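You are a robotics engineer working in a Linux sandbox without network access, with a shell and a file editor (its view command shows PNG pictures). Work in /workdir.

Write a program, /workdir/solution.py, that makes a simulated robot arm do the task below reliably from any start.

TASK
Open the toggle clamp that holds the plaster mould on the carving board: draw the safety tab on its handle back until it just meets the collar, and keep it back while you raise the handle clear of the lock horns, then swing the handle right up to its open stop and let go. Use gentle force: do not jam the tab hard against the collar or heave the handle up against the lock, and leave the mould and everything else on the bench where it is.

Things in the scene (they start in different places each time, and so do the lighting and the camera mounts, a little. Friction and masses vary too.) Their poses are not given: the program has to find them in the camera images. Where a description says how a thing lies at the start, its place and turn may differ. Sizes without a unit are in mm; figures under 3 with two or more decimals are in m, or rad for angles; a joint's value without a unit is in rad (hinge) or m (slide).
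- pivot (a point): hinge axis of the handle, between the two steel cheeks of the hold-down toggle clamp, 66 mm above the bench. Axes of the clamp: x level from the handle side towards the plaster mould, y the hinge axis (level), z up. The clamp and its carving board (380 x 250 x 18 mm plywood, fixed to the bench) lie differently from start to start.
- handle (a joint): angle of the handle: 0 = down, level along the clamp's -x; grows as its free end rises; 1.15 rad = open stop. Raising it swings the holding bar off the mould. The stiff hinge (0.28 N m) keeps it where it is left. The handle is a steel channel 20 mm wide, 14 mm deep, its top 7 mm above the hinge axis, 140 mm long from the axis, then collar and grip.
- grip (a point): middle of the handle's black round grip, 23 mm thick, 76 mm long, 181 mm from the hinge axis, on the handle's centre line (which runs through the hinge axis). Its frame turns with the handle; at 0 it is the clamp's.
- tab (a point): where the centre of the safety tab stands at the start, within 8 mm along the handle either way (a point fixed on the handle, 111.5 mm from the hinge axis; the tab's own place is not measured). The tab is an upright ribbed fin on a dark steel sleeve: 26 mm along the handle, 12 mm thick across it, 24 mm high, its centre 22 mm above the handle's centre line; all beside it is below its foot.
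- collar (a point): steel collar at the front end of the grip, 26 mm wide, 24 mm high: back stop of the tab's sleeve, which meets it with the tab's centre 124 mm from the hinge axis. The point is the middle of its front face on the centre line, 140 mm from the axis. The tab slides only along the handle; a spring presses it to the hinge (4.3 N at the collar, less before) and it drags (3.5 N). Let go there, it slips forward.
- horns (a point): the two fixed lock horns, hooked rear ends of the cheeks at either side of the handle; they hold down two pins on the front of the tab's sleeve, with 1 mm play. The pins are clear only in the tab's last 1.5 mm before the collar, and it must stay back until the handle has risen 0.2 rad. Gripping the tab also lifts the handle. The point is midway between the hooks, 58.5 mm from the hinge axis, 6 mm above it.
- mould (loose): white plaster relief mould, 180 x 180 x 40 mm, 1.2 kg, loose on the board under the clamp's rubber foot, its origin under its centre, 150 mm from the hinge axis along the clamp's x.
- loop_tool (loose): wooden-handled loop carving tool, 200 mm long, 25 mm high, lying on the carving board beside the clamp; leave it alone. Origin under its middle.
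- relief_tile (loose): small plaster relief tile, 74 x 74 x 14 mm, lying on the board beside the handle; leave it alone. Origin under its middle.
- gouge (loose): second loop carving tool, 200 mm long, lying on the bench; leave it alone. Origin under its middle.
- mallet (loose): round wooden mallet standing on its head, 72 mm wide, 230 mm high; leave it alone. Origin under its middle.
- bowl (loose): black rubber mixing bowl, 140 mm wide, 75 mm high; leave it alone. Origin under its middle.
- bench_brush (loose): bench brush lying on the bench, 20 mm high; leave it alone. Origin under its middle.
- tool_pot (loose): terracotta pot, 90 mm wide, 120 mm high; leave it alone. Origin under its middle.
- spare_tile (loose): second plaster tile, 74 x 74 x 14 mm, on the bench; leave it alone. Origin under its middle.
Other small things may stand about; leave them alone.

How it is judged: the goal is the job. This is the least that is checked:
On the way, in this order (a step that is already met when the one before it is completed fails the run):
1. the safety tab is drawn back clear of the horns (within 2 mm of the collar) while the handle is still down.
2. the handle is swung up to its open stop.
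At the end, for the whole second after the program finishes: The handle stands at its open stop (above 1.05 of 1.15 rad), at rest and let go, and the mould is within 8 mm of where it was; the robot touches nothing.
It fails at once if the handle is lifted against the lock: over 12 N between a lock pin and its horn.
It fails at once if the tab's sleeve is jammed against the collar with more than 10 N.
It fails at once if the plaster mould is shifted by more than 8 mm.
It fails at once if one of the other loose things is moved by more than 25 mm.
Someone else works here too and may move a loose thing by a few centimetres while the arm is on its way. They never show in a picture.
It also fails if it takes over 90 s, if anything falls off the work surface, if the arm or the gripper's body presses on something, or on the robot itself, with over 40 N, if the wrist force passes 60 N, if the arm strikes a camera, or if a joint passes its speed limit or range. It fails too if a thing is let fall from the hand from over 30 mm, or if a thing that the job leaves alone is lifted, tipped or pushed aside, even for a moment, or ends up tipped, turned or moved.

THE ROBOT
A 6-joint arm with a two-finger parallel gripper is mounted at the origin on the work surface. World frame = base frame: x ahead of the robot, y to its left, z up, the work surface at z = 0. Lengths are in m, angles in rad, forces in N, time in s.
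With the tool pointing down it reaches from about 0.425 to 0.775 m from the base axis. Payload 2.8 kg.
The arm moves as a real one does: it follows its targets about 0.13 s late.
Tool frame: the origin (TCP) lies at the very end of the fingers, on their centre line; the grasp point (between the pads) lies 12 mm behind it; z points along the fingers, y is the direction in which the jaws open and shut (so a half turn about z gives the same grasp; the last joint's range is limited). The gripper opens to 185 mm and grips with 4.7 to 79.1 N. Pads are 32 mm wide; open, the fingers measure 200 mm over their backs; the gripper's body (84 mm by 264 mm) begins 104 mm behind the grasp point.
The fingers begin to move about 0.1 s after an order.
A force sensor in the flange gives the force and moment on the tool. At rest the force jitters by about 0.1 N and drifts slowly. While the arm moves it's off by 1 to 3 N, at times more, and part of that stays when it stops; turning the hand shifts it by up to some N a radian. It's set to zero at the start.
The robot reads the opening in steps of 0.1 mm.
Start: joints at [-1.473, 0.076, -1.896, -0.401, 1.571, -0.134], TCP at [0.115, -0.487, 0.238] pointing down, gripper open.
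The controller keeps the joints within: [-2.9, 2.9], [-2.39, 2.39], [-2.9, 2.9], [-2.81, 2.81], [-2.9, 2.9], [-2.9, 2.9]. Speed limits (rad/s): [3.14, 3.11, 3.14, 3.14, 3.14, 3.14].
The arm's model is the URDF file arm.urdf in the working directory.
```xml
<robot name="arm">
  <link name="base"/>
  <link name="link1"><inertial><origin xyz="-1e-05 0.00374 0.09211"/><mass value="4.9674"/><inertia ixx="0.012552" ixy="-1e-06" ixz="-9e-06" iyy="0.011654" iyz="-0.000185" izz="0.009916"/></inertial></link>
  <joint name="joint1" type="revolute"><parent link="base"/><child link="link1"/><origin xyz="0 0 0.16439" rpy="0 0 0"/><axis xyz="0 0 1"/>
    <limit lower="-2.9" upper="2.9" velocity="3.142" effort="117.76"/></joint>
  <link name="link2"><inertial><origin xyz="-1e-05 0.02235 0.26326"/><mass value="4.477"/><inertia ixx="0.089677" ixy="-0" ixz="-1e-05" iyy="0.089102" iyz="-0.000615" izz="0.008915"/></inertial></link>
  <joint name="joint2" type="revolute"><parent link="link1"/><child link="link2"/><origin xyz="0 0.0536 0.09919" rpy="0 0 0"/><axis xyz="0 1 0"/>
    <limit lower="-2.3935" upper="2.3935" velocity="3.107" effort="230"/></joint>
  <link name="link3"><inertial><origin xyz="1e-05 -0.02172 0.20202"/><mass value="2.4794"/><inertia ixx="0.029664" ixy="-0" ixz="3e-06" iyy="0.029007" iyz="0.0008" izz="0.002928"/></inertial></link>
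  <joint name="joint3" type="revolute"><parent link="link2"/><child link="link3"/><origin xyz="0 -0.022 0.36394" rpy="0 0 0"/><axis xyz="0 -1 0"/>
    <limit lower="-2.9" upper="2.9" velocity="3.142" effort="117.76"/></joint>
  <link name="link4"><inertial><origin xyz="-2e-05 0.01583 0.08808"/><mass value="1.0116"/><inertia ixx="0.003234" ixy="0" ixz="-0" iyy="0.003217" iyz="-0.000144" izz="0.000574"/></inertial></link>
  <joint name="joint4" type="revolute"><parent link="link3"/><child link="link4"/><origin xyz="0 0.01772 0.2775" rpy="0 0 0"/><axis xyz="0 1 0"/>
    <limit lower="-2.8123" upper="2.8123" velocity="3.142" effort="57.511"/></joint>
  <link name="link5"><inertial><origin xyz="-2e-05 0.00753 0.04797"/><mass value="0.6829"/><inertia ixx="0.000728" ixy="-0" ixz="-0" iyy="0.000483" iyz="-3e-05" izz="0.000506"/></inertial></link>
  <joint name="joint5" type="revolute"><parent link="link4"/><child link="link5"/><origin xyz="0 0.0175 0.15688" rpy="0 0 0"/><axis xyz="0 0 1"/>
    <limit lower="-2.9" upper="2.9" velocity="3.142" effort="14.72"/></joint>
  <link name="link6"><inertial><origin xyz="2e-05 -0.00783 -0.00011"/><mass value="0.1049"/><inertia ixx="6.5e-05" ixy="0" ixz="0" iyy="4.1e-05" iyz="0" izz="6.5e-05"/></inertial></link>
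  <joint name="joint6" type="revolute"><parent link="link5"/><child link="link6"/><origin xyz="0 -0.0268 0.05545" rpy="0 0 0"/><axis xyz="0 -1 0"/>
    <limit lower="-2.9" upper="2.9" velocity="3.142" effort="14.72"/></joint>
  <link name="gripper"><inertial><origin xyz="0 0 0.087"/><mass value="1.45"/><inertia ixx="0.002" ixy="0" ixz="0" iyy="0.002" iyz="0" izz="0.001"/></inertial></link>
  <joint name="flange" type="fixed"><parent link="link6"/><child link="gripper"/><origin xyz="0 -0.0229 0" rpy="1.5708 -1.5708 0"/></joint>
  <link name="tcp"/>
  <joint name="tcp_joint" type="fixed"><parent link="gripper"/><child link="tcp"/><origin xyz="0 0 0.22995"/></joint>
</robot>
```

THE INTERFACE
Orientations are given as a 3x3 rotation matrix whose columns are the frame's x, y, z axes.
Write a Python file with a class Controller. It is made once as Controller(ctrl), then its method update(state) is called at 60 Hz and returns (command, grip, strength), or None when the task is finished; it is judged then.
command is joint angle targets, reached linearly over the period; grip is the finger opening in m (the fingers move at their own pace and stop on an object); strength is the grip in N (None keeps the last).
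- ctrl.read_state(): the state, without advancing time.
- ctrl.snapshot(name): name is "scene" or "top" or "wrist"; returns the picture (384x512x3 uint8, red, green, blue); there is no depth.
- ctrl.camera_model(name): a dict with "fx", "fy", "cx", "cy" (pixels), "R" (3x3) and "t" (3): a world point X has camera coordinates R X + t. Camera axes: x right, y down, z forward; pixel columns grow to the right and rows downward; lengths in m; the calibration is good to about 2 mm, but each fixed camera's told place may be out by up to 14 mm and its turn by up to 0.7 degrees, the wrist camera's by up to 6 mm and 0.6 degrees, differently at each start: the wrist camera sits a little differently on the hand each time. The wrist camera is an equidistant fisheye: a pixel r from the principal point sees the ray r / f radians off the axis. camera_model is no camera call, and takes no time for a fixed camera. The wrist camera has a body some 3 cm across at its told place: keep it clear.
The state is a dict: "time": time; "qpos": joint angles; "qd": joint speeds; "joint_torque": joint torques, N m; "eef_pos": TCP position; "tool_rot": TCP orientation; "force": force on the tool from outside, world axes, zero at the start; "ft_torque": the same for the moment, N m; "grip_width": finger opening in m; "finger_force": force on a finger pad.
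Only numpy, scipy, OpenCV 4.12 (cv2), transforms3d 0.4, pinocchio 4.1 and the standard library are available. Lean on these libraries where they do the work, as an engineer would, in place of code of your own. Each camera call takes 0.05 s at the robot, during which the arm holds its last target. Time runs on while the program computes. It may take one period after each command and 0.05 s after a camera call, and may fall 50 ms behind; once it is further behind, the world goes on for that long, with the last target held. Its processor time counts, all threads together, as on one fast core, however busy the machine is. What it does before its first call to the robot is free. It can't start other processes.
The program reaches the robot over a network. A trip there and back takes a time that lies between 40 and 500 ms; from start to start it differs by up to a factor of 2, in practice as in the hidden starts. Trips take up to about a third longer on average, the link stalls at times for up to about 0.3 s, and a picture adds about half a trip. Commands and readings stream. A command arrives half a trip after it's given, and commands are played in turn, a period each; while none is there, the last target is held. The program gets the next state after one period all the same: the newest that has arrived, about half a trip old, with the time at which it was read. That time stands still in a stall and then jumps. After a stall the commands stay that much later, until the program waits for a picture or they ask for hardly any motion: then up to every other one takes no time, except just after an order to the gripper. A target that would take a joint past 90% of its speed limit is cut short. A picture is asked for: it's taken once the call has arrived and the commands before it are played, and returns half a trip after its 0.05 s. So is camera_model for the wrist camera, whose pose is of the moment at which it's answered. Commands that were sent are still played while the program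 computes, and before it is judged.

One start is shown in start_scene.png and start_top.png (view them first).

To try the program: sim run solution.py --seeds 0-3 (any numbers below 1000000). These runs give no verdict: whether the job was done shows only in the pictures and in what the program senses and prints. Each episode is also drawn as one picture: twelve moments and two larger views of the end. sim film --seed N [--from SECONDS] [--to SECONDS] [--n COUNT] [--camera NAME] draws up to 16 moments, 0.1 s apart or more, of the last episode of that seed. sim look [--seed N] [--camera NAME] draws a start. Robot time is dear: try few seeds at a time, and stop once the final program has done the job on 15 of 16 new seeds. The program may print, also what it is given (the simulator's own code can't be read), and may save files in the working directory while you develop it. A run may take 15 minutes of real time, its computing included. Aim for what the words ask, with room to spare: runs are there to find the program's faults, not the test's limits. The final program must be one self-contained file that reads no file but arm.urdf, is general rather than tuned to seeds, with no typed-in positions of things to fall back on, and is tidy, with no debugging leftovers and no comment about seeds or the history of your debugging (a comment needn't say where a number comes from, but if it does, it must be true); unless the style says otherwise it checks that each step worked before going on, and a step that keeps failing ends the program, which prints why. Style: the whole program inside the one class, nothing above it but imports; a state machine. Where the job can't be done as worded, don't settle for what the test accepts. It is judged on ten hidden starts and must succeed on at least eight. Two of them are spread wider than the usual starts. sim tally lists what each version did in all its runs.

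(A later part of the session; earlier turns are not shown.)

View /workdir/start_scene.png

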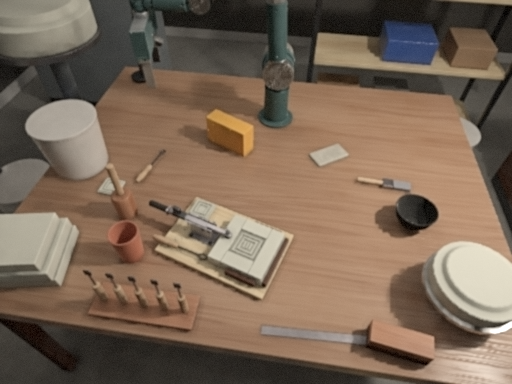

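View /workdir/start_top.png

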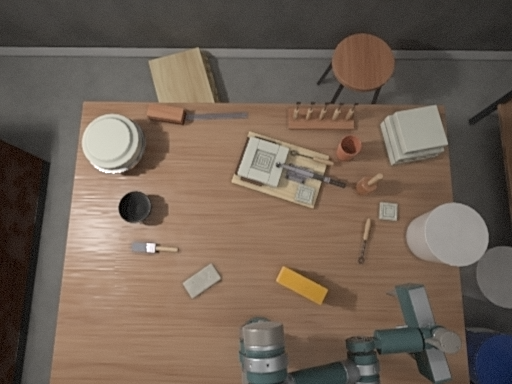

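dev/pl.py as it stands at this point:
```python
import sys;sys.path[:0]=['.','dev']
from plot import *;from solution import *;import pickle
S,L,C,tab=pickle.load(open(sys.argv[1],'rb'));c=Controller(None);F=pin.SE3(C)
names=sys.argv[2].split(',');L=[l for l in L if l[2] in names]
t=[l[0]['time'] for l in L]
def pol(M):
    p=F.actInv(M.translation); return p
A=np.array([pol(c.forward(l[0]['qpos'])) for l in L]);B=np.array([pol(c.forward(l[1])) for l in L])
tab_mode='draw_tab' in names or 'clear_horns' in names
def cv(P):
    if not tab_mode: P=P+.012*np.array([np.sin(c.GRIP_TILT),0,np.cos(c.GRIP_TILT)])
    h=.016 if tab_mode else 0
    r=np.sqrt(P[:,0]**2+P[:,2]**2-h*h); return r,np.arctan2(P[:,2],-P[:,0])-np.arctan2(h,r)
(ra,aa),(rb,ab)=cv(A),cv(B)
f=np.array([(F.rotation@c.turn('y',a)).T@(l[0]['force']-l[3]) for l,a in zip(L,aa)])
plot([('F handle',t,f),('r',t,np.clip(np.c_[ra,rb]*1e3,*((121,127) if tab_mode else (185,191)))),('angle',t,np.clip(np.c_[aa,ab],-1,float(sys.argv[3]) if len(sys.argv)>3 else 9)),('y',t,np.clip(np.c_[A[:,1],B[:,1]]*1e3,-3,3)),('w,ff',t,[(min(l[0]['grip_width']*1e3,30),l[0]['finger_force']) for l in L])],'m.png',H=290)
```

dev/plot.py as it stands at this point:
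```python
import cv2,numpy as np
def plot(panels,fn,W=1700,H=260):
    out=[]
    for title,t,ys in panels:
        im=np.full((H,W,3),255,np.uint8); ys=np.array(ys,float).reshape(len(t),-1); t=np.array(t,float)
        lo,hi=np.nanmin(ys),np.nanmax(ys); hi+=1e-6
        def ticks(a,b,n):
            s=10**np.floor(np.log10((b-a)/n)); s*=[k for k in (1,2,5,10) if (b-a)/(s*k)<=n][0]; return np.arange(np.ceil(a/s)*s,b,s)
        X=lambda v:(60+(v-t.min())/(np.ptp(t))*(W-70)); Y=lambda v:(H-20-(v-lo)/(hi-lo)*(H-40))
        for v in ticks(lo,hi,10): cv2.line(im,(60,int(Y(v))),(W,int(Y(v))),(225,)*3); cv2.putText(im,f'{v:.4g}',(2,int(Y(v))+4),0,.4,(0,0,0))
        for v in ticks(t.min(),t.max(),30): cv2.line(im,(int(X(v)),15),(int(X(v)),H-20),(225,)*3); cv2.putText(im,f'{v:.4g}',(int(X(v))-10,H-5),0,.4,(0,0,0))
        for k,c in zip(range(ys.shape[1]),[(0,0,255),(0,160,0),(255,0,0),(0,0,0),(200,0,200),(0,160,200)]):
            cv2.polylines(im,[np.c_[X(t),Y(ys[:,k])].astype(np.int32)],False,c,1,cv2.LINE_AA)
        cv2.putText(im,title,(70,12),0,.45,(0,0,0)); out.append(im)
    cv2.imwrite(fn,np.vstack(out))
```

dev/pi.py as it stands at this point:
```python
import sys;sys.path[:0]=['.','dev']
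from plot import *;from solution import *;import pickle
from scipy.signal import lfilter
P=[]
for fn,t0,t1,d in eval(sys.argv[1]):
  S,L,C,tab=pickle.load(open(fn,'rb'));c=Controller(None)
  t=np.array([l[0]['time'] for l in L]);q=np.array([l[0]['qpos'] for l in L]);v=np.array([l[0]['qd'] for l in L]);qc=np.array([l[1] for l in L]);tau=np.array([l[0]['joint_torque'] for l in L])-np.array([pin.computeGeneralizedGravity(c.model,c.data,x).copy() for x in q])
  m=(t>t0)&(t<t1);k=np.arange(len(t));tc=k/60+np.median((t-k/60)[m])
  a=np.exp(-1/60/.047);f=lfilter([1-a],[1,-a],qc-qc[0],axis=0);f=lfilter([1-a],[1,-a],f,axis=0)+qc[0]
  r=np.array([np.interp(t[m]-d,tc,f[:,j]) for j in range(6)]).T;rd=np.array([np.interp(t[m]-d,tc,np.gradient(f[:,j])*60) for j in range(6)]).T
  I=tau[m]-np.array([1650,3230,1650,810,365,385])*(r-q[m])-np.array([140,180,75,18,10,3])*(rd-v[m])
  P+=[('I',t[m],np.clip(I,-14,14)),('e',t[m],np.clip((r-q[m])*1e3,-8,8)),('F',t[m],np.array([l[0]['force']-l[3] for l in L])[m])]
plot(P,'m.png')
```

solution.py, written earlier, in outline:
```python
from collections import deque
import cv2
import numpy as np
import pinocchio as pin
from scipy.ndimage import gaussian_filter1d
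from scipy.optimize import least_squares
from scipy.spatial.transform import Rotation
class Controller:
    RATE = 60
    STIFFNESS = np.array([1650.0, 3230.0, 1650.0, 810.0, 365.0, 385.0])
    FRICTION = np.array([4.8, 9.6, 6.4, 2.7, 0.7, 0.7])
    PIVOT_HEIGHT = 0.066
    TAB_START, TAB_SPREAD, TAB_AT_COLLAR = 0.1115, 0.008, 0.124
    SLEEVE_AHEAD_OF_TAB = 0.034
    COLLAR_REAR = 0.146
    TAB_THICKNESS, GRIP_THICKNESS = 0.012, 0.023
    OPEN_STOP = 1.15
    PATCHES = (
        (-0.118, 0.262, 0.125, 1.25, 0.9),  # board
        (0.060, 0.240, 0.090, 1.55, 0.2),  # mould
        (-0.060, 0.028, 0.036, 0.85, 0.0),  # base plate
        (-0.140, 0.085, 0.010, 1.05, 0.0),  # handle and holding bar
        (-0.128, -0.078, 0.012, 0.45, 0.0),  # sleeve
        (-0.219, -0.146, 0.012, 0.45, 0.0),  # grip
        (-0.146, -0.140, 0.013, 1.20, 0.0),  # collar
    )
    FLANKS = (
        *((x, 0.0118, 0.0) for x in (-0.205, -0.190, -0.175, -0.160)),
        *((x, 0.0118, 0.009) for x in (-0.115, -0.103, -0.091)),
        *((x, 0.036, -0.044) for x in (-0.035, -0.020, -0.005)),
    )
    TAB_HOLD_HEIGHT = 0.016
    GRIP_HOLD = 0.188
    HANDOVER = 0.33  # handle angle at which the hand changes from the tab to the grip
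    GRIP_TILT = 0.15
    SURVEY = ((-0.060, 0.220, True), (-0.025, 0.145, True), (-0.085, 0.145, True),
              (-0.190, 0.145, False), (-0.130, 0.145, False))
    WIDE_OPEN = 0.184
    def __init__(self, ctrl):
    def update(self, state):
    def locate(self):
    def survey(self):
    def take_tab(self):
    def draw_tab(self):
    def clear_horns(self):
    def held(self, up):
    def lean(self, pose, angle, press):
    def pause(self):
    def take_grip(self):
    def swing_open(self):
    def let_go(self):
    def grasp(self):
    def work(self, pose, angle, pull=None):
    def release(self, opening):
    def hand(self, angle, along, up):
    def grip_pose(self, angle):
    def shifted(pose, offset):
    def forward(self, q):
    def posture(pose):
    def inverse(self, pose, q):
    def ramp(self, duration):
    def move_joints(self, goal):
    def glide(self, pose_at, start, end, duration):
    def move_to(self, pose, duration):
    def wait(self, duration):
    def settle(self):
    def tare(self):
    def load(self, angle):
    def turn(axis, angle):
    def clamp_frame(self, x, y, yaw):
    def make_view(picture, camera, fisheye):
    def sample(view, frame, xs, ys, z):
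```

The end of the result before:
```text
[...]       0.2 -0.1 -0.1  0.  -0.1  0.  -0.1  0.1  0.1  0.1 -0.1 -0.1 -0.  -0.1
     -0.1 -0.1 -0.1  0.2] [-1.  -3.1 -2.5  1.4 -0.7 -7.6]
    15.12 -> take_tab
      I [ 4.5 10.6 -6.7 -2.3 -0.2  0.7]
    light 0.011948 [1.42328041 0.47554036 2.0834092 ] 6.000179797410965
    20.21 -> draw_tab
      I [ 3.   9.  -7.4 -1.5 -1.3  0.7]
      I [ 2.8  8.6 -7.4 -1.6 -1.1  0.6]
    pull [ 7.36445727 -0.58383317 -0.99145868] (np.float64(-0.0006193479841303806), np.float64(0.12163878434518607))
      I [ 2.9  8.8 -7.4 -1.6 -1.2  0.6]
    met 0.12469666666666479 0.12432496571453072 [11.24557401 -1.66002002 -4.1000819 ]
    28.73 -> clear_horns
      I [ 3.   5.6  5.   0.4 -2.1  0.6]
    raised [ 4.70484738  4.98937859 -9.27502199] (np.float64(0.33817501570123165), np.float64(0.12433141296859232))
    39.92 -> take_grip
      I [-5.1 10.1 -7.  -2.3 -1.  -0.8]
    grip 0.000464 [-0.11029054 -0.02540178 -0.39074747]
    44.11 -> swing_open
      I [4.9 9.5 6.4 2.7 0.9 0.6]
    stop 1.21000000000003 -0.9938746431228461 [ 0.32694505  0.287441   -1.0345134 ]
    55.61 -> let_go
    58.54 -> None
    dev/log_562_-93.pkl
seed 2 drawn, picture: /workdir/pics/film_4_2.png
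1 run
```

```bash
cd /workdir; python3 dev/pl.py dev/log_562_-93.pkl draw_tab,clear_horns; sim film --seed 2 --from 36 --to 46 --n 12 --camera wrist
```

View /workdir/m.png

View /workdir/pics/film_4_2.png

```text
picture: /workdir/pics/part_0_2.png
```

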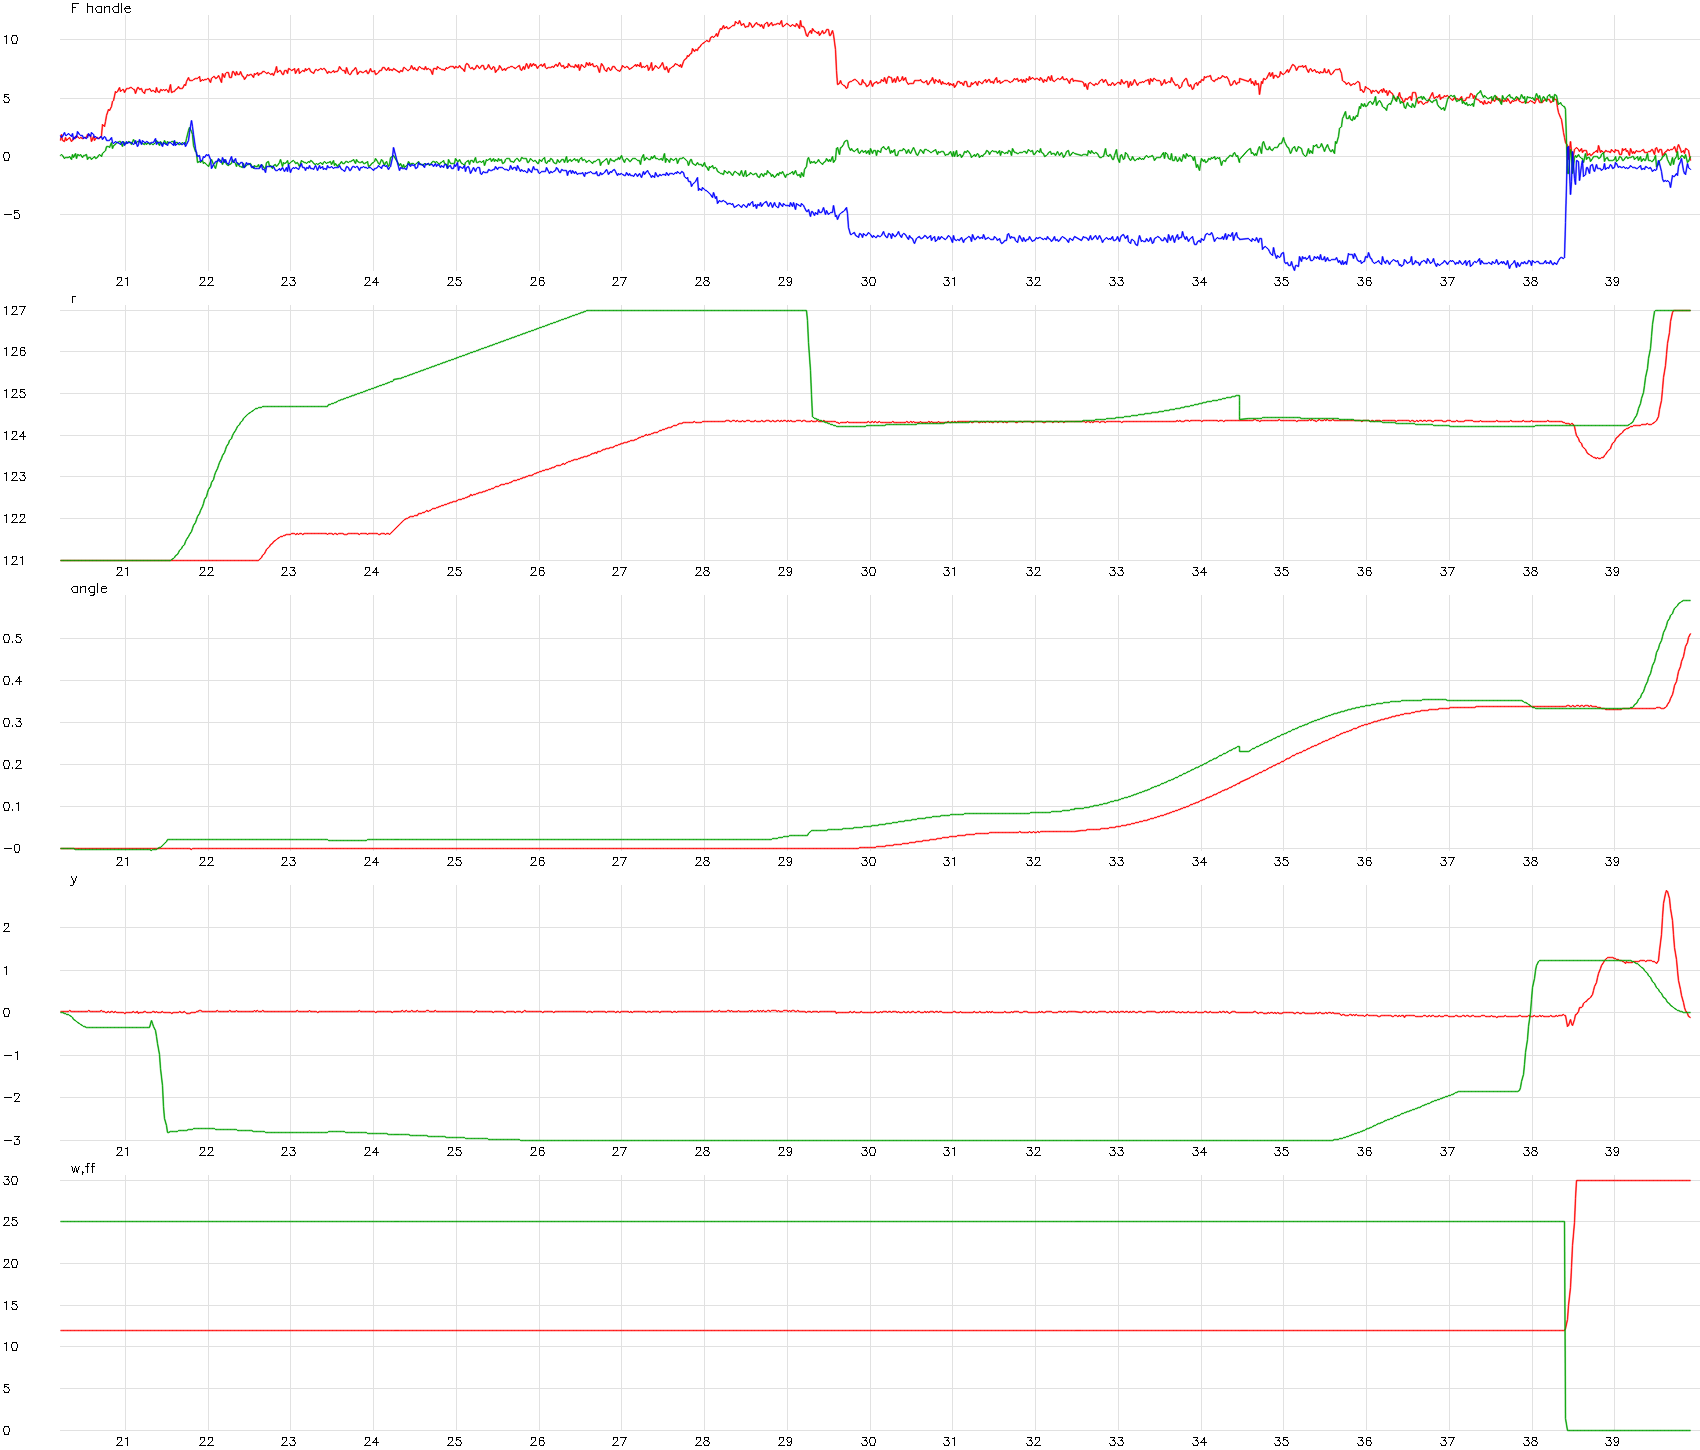

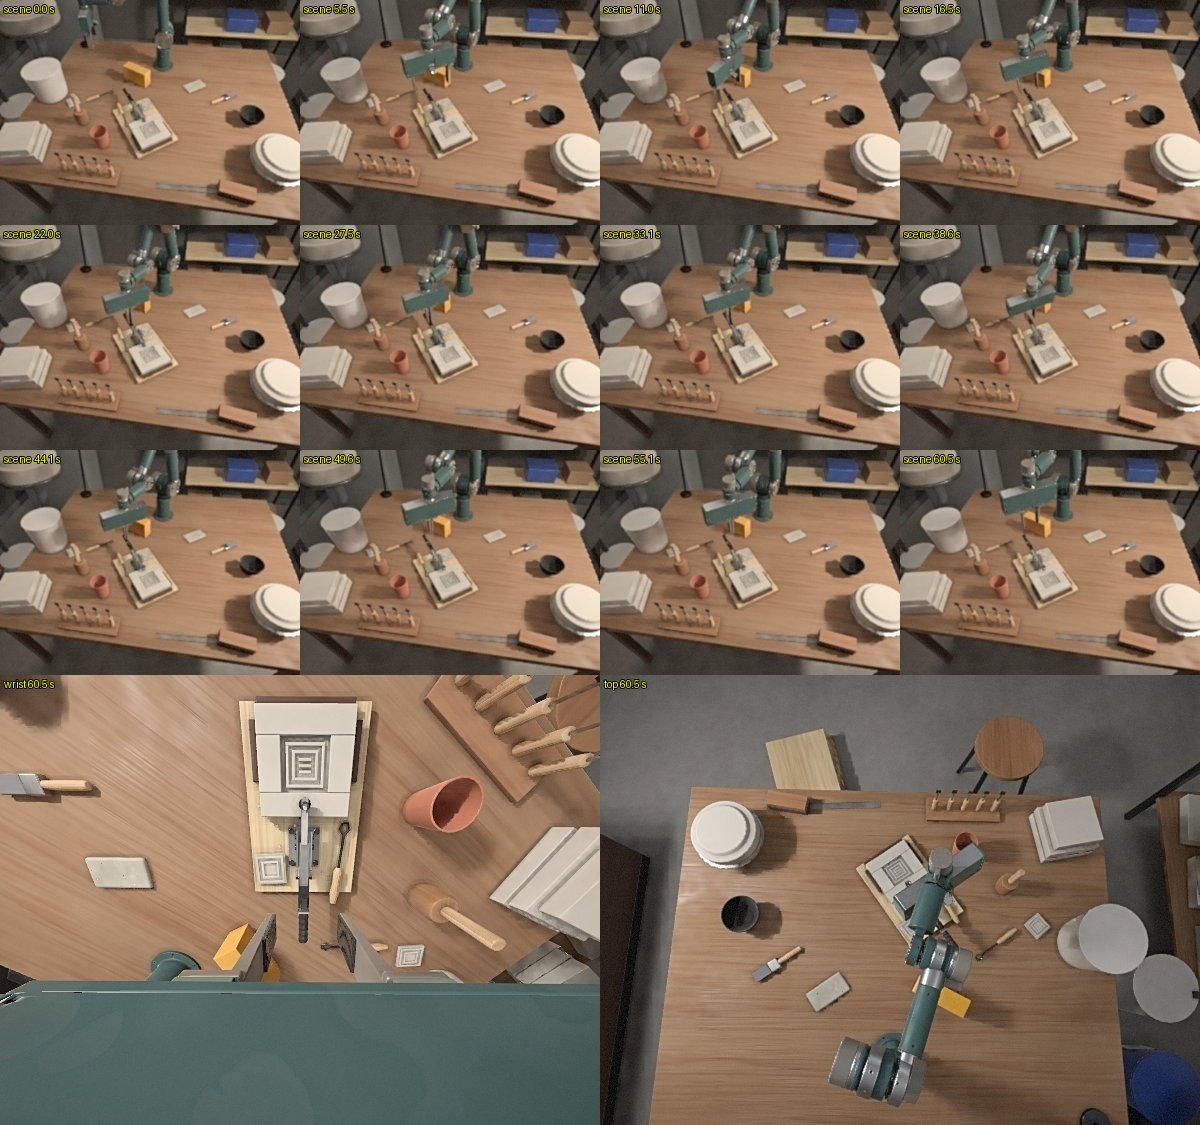

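View /workdir/pics/part_0_2.png

```bash
cd /workdir; python3 - <<'E'
import sys;sys.path[:0]=['.','dev']
from plot import *;from solution import *;import pickle
P=[]
for fn in ['dev/log_562_-93.pkl','dev/log_497_149.pkl']:
  S,L,C,tab=pickle.load(open(fn,'rb'));c=Controller(None);F=pin.SE3(C)
  i0=[i for i,l in enumerate(L) if l[0]['finger_force']>1][0]-8
  f0=np.mean([l[0]['force'] for l in L[i0-8:i0]],0);m0=np.mean([l[0]['ft_torque'] for l in L[i0-8:i0]],0)
  L=[l for l in L[i0:] if l[2] in('draw_tab','clear_horns')]
  T=[];A=[]
  for l in L:
    st=l[0];fl=st['eef_pos']-st['tool_rot'][:,2]*.22995
    T.append((st['ft_torque']-m0+np.cross(fl-F.translation,st['force']-f0))@F.rotation[:,1]);p=F.actInv(st['eef_pos']);A.append(np.arctan2(p[2],-p[0])-.128)
  P.append(('hinge torque, angle',[l[0]['time'] for l in L],np.c_[gaussian_filter1d(T,3),A]))
plot(P,'m.png',H=400)
E
```

View /workdir/m.png

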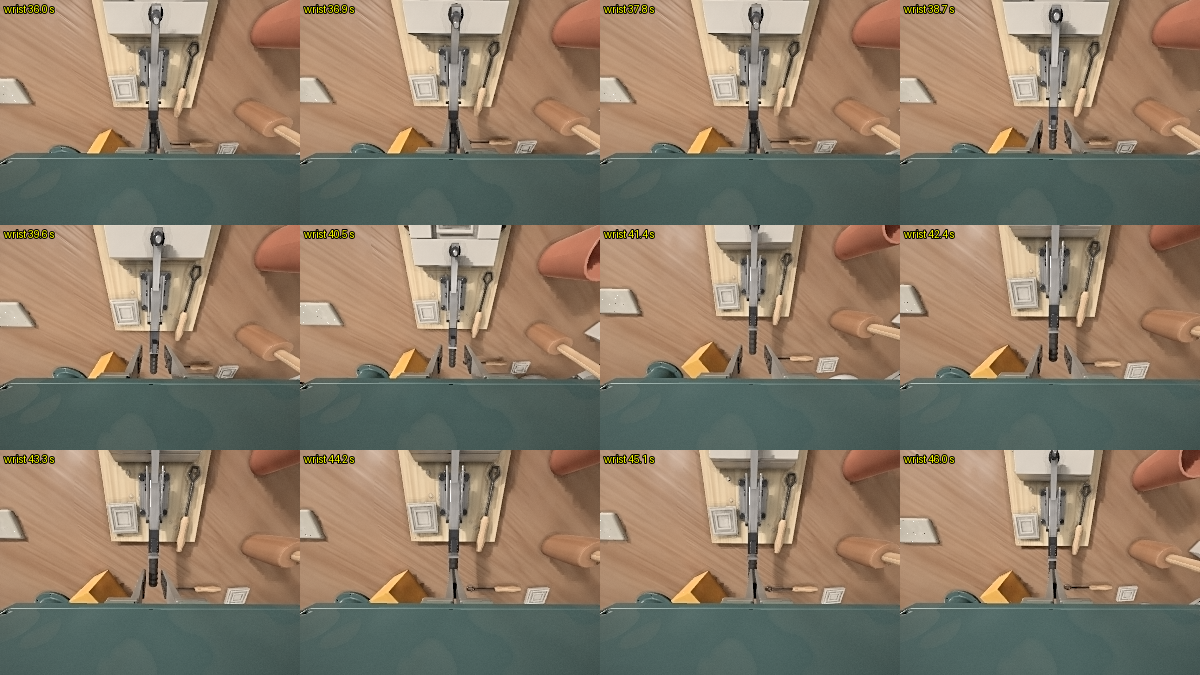

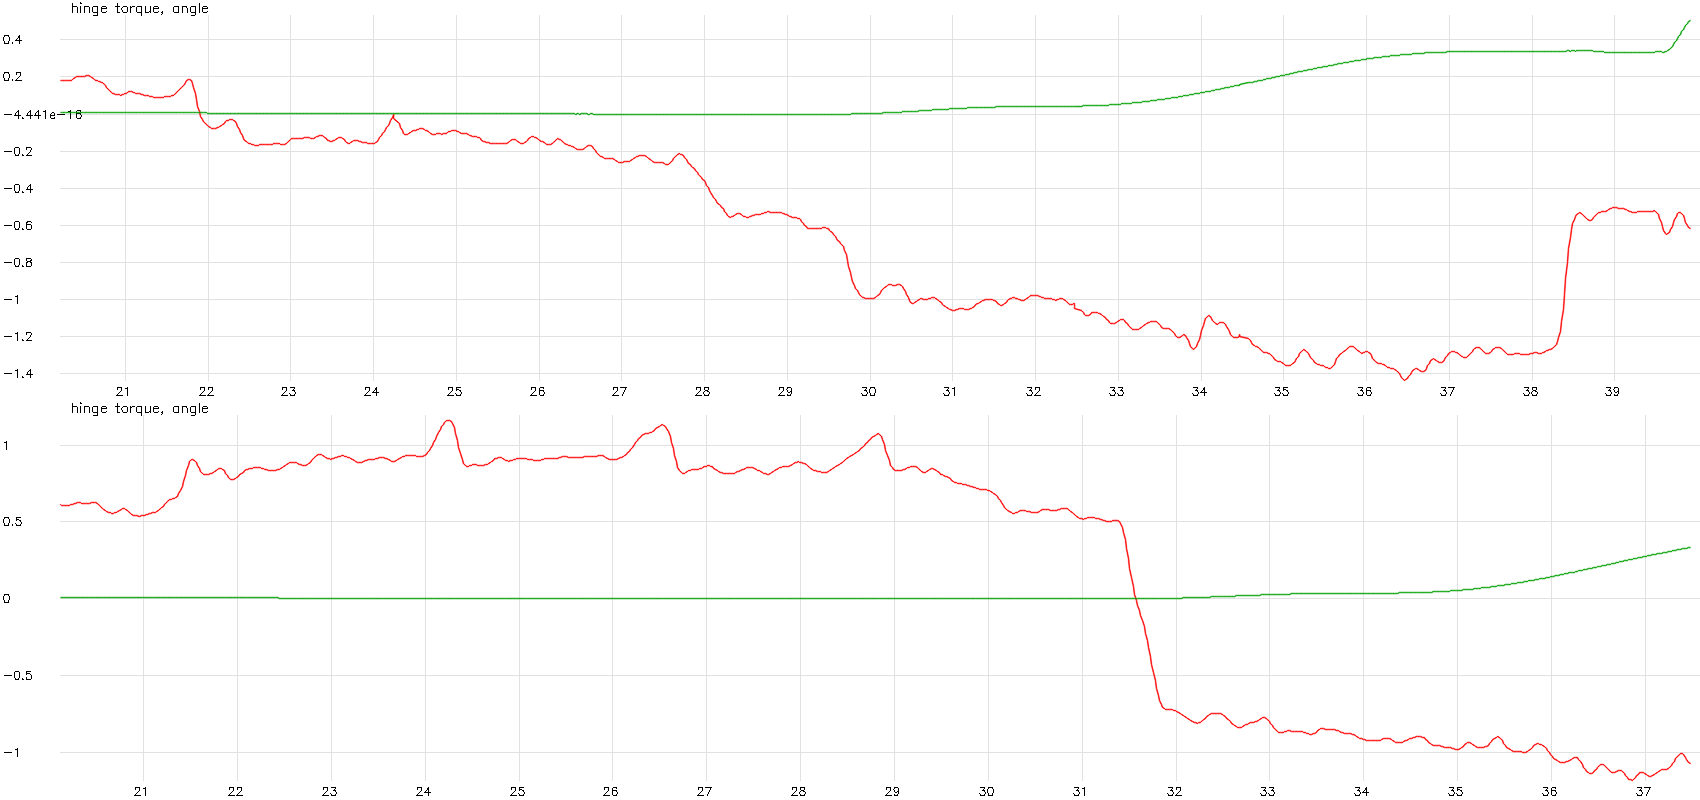

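```bash
cd /workdir; cat > dev/reach2.py <<'E'
import sys;sys.path[:0]=['.','dev']
from solution import *
c=Controller(None)
def pose(th,rel): return c.hand(th,.124,.02)*pin.SE3(c.turn('y',-rel),np.zeros(3))
def ok(rel):
    try:
        p=c.hand(0,.11,.05);q=c.inverse(p,c.posture(p));Q=[]
        for u in (.5,1): q=c.inverse(pose(0,rel*u),q)
        for th in np.linspace(0,1.17,10): q=c.inverse(pose(th,rel),q);Q.append(q)
        Q=np.array(Q); return Q[:,2].max()<-.35 and (np.abs(Q)<c.model.upperPositionLimit-.12).all()
    except RuntimeError: return False
c.clamp=c.clamp_frame(.6,0,0);print(pose(0,-.3).rotation[:,2])
for r in [.46,.5,.54,.58,.62,.66,.70,.74]:
    row=[]
    for psi in [10,25,40,55,70,85,100]:
        c.clamp=c.clamp_frame(r,0,np.radians(psi));g=[x for x in np.arange(0,-1.01,-.1) if ok(x)]
        row.append(f'{psi}:[{g[0]:.1f},{g[-1]:.1f}]' if g else f'{psi}:   none    ')
    print(r,*row)
E
python3 dev/reach2.py
python3 - <<'E'
import sys;sys.path[:0]=['.','dev']
from solution import *;import pickle
S,L,C,tab=pickle.load(open('dev/log_562_-93.pkl','rb'));c=Controller(None);F=pin.SE3(C)
v=c.make_view(S[-1][1],S[-1][2],True);v['pose']=v['pose']*pin.exp6(np.array([-1,-3.1,-2.5,1.4,-.7,-7.6])/1e3)
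o=[]
for a in (0,.1,.2,.33):
    p=c.sample(v,F*pin.SE3(c.turn('y',a),np.zeros(3)),np.arange(.1,-.25,-.0004),np.arange(.04,-.04,-.0004),.01)[...,0].clip(0,255).astype(np.uint8)
    for x in (.146,.219): p[int((.1+x)/.0004),:50]=255
    o.append(p)
cv2.imwrite('m.png',np.hstack(o))
E
```

View /workdir/m.png

```text
[ 0.29552021  0.         -0.95533649]
0.46 10:   none     25:[0.0,0.0] 40:[0.0,-0.2] 55:[0.0,-1.0] 70:[0.0,-1.0] 85:[0.0,-1.0] 100:[0.0,-1.0]
0.5 10:   none     25:[-0.2,-0.2] 40:[0.0,-0.4] 55:[0.0,-1.0] 70:[0.0,-1.0] 85:[0.0,-1.0] 100:[0.0,-1.0]
0.54 10:   none     25:[-0.3,-0.3] 40:[-0.2,-0.7] 55:[0.0,-1.0] 70:[0.0,-1.0] 85:[0.0,-1.0] 100:[0.0,-1.0]
0.58 10:   none     25:[-0.4,-0.5] 40:[-0.3,-1.0] 55:[-0.2,-1.0] 70:[0.0,-1.0] 85:[0.0,-1.0] 100:[0.0,-1.0]
0.62 10:   none     25:[-0.6,-0.7] 40:[-0.5,-1.0] 55:[-0.3,-1.0] 70:[0.0,-1.0] 85:[0.0,-1.0] 100:[0.0,-0.9]
0.66 10:   none     25:[-0.7,-0.8] 40:[-0.6,-1.0] 55:[-0.4,-1.0] 70:[-0.2,-1.0] 85:[0.0,-1.0] 100:[0.0,-0.8]
0.7 10:   none     25:[-0.8,-0.9] 40:[-0.7,-1.0] 55:[-0.6,-1.0] 70:[-0.3,-1.0] 85:[0.0,-1.0] 100:[0.0,-0.7]
0.74 10:   none     25:[-0.9,-1.0] 40:[-0.9,-1.0] 55:[-0.8,-1.0] 70:[-0.6,-1.0] 85:[-0.1,-1.0] 100:[0.0,-0.5]
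```

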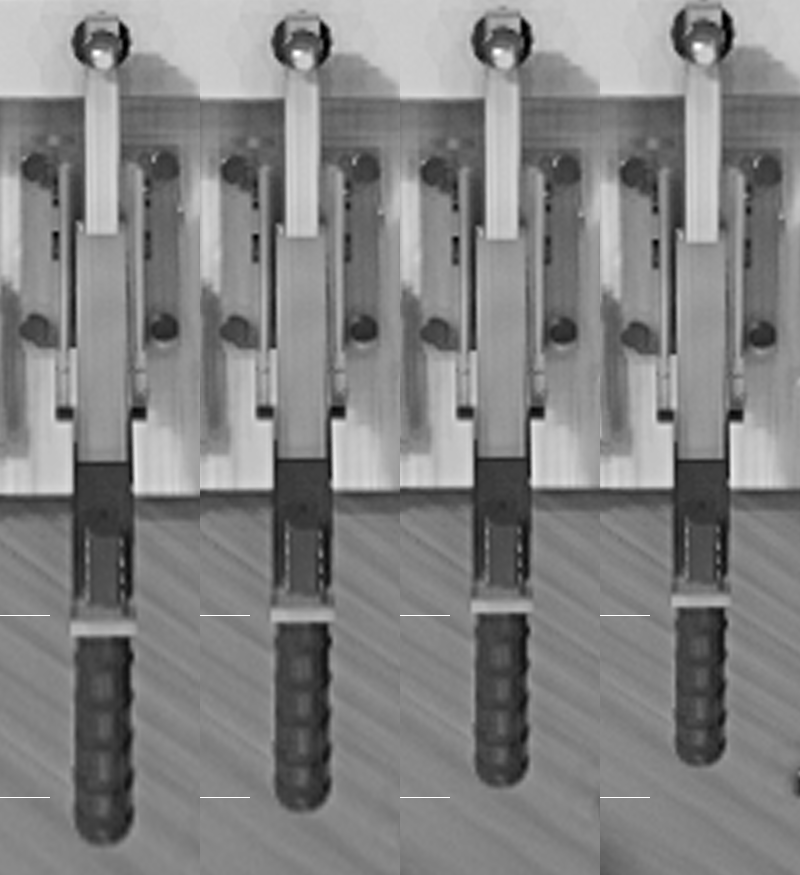

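```bash
cd /workdir; python3 dev/pi.py "[('dev/log_562_-93.pkl',19,34.4,.235),('dev/log_562_-93.pkl',34.6,39.5,.235)]"; python3 - <<'E'
import pickle,numpy as np
S,L,C,tab=pickle.load(open('/workdir/dev/log_562_-93.pkl','rb'))
t=np.array([l[0]['time'] for l in L]);k=np.arange(len(t));m=(t>19)&(t<40);print(np.round((t-k/60)[m][::20],3))
E
```

View /workdir/m.png

```text
[3.158 3.158 3.158 3.158 3.158 3.158 3.158 3.158 3.158 3.158 3.158 3.158
 3.158 3.158 3.158 3.158 3.158 3.158 3.158 3.158 3.158 3.158 3.158 3.158
 3.158 3.158 3.158 3.158 3.158 3.158 3.158 3.158 3.158 3.158 3.158 3.158
 3.158 3.158 3.158 3.158 3.158 3.158 3.158 3.158 3.158 3.158 3.15  3.158
 3.158 3.158 3.158 3.158 3.158 3.158 3.158 3.158 3.158 3.158 3.158 3.158
 3.158 3.158 3.158]
```

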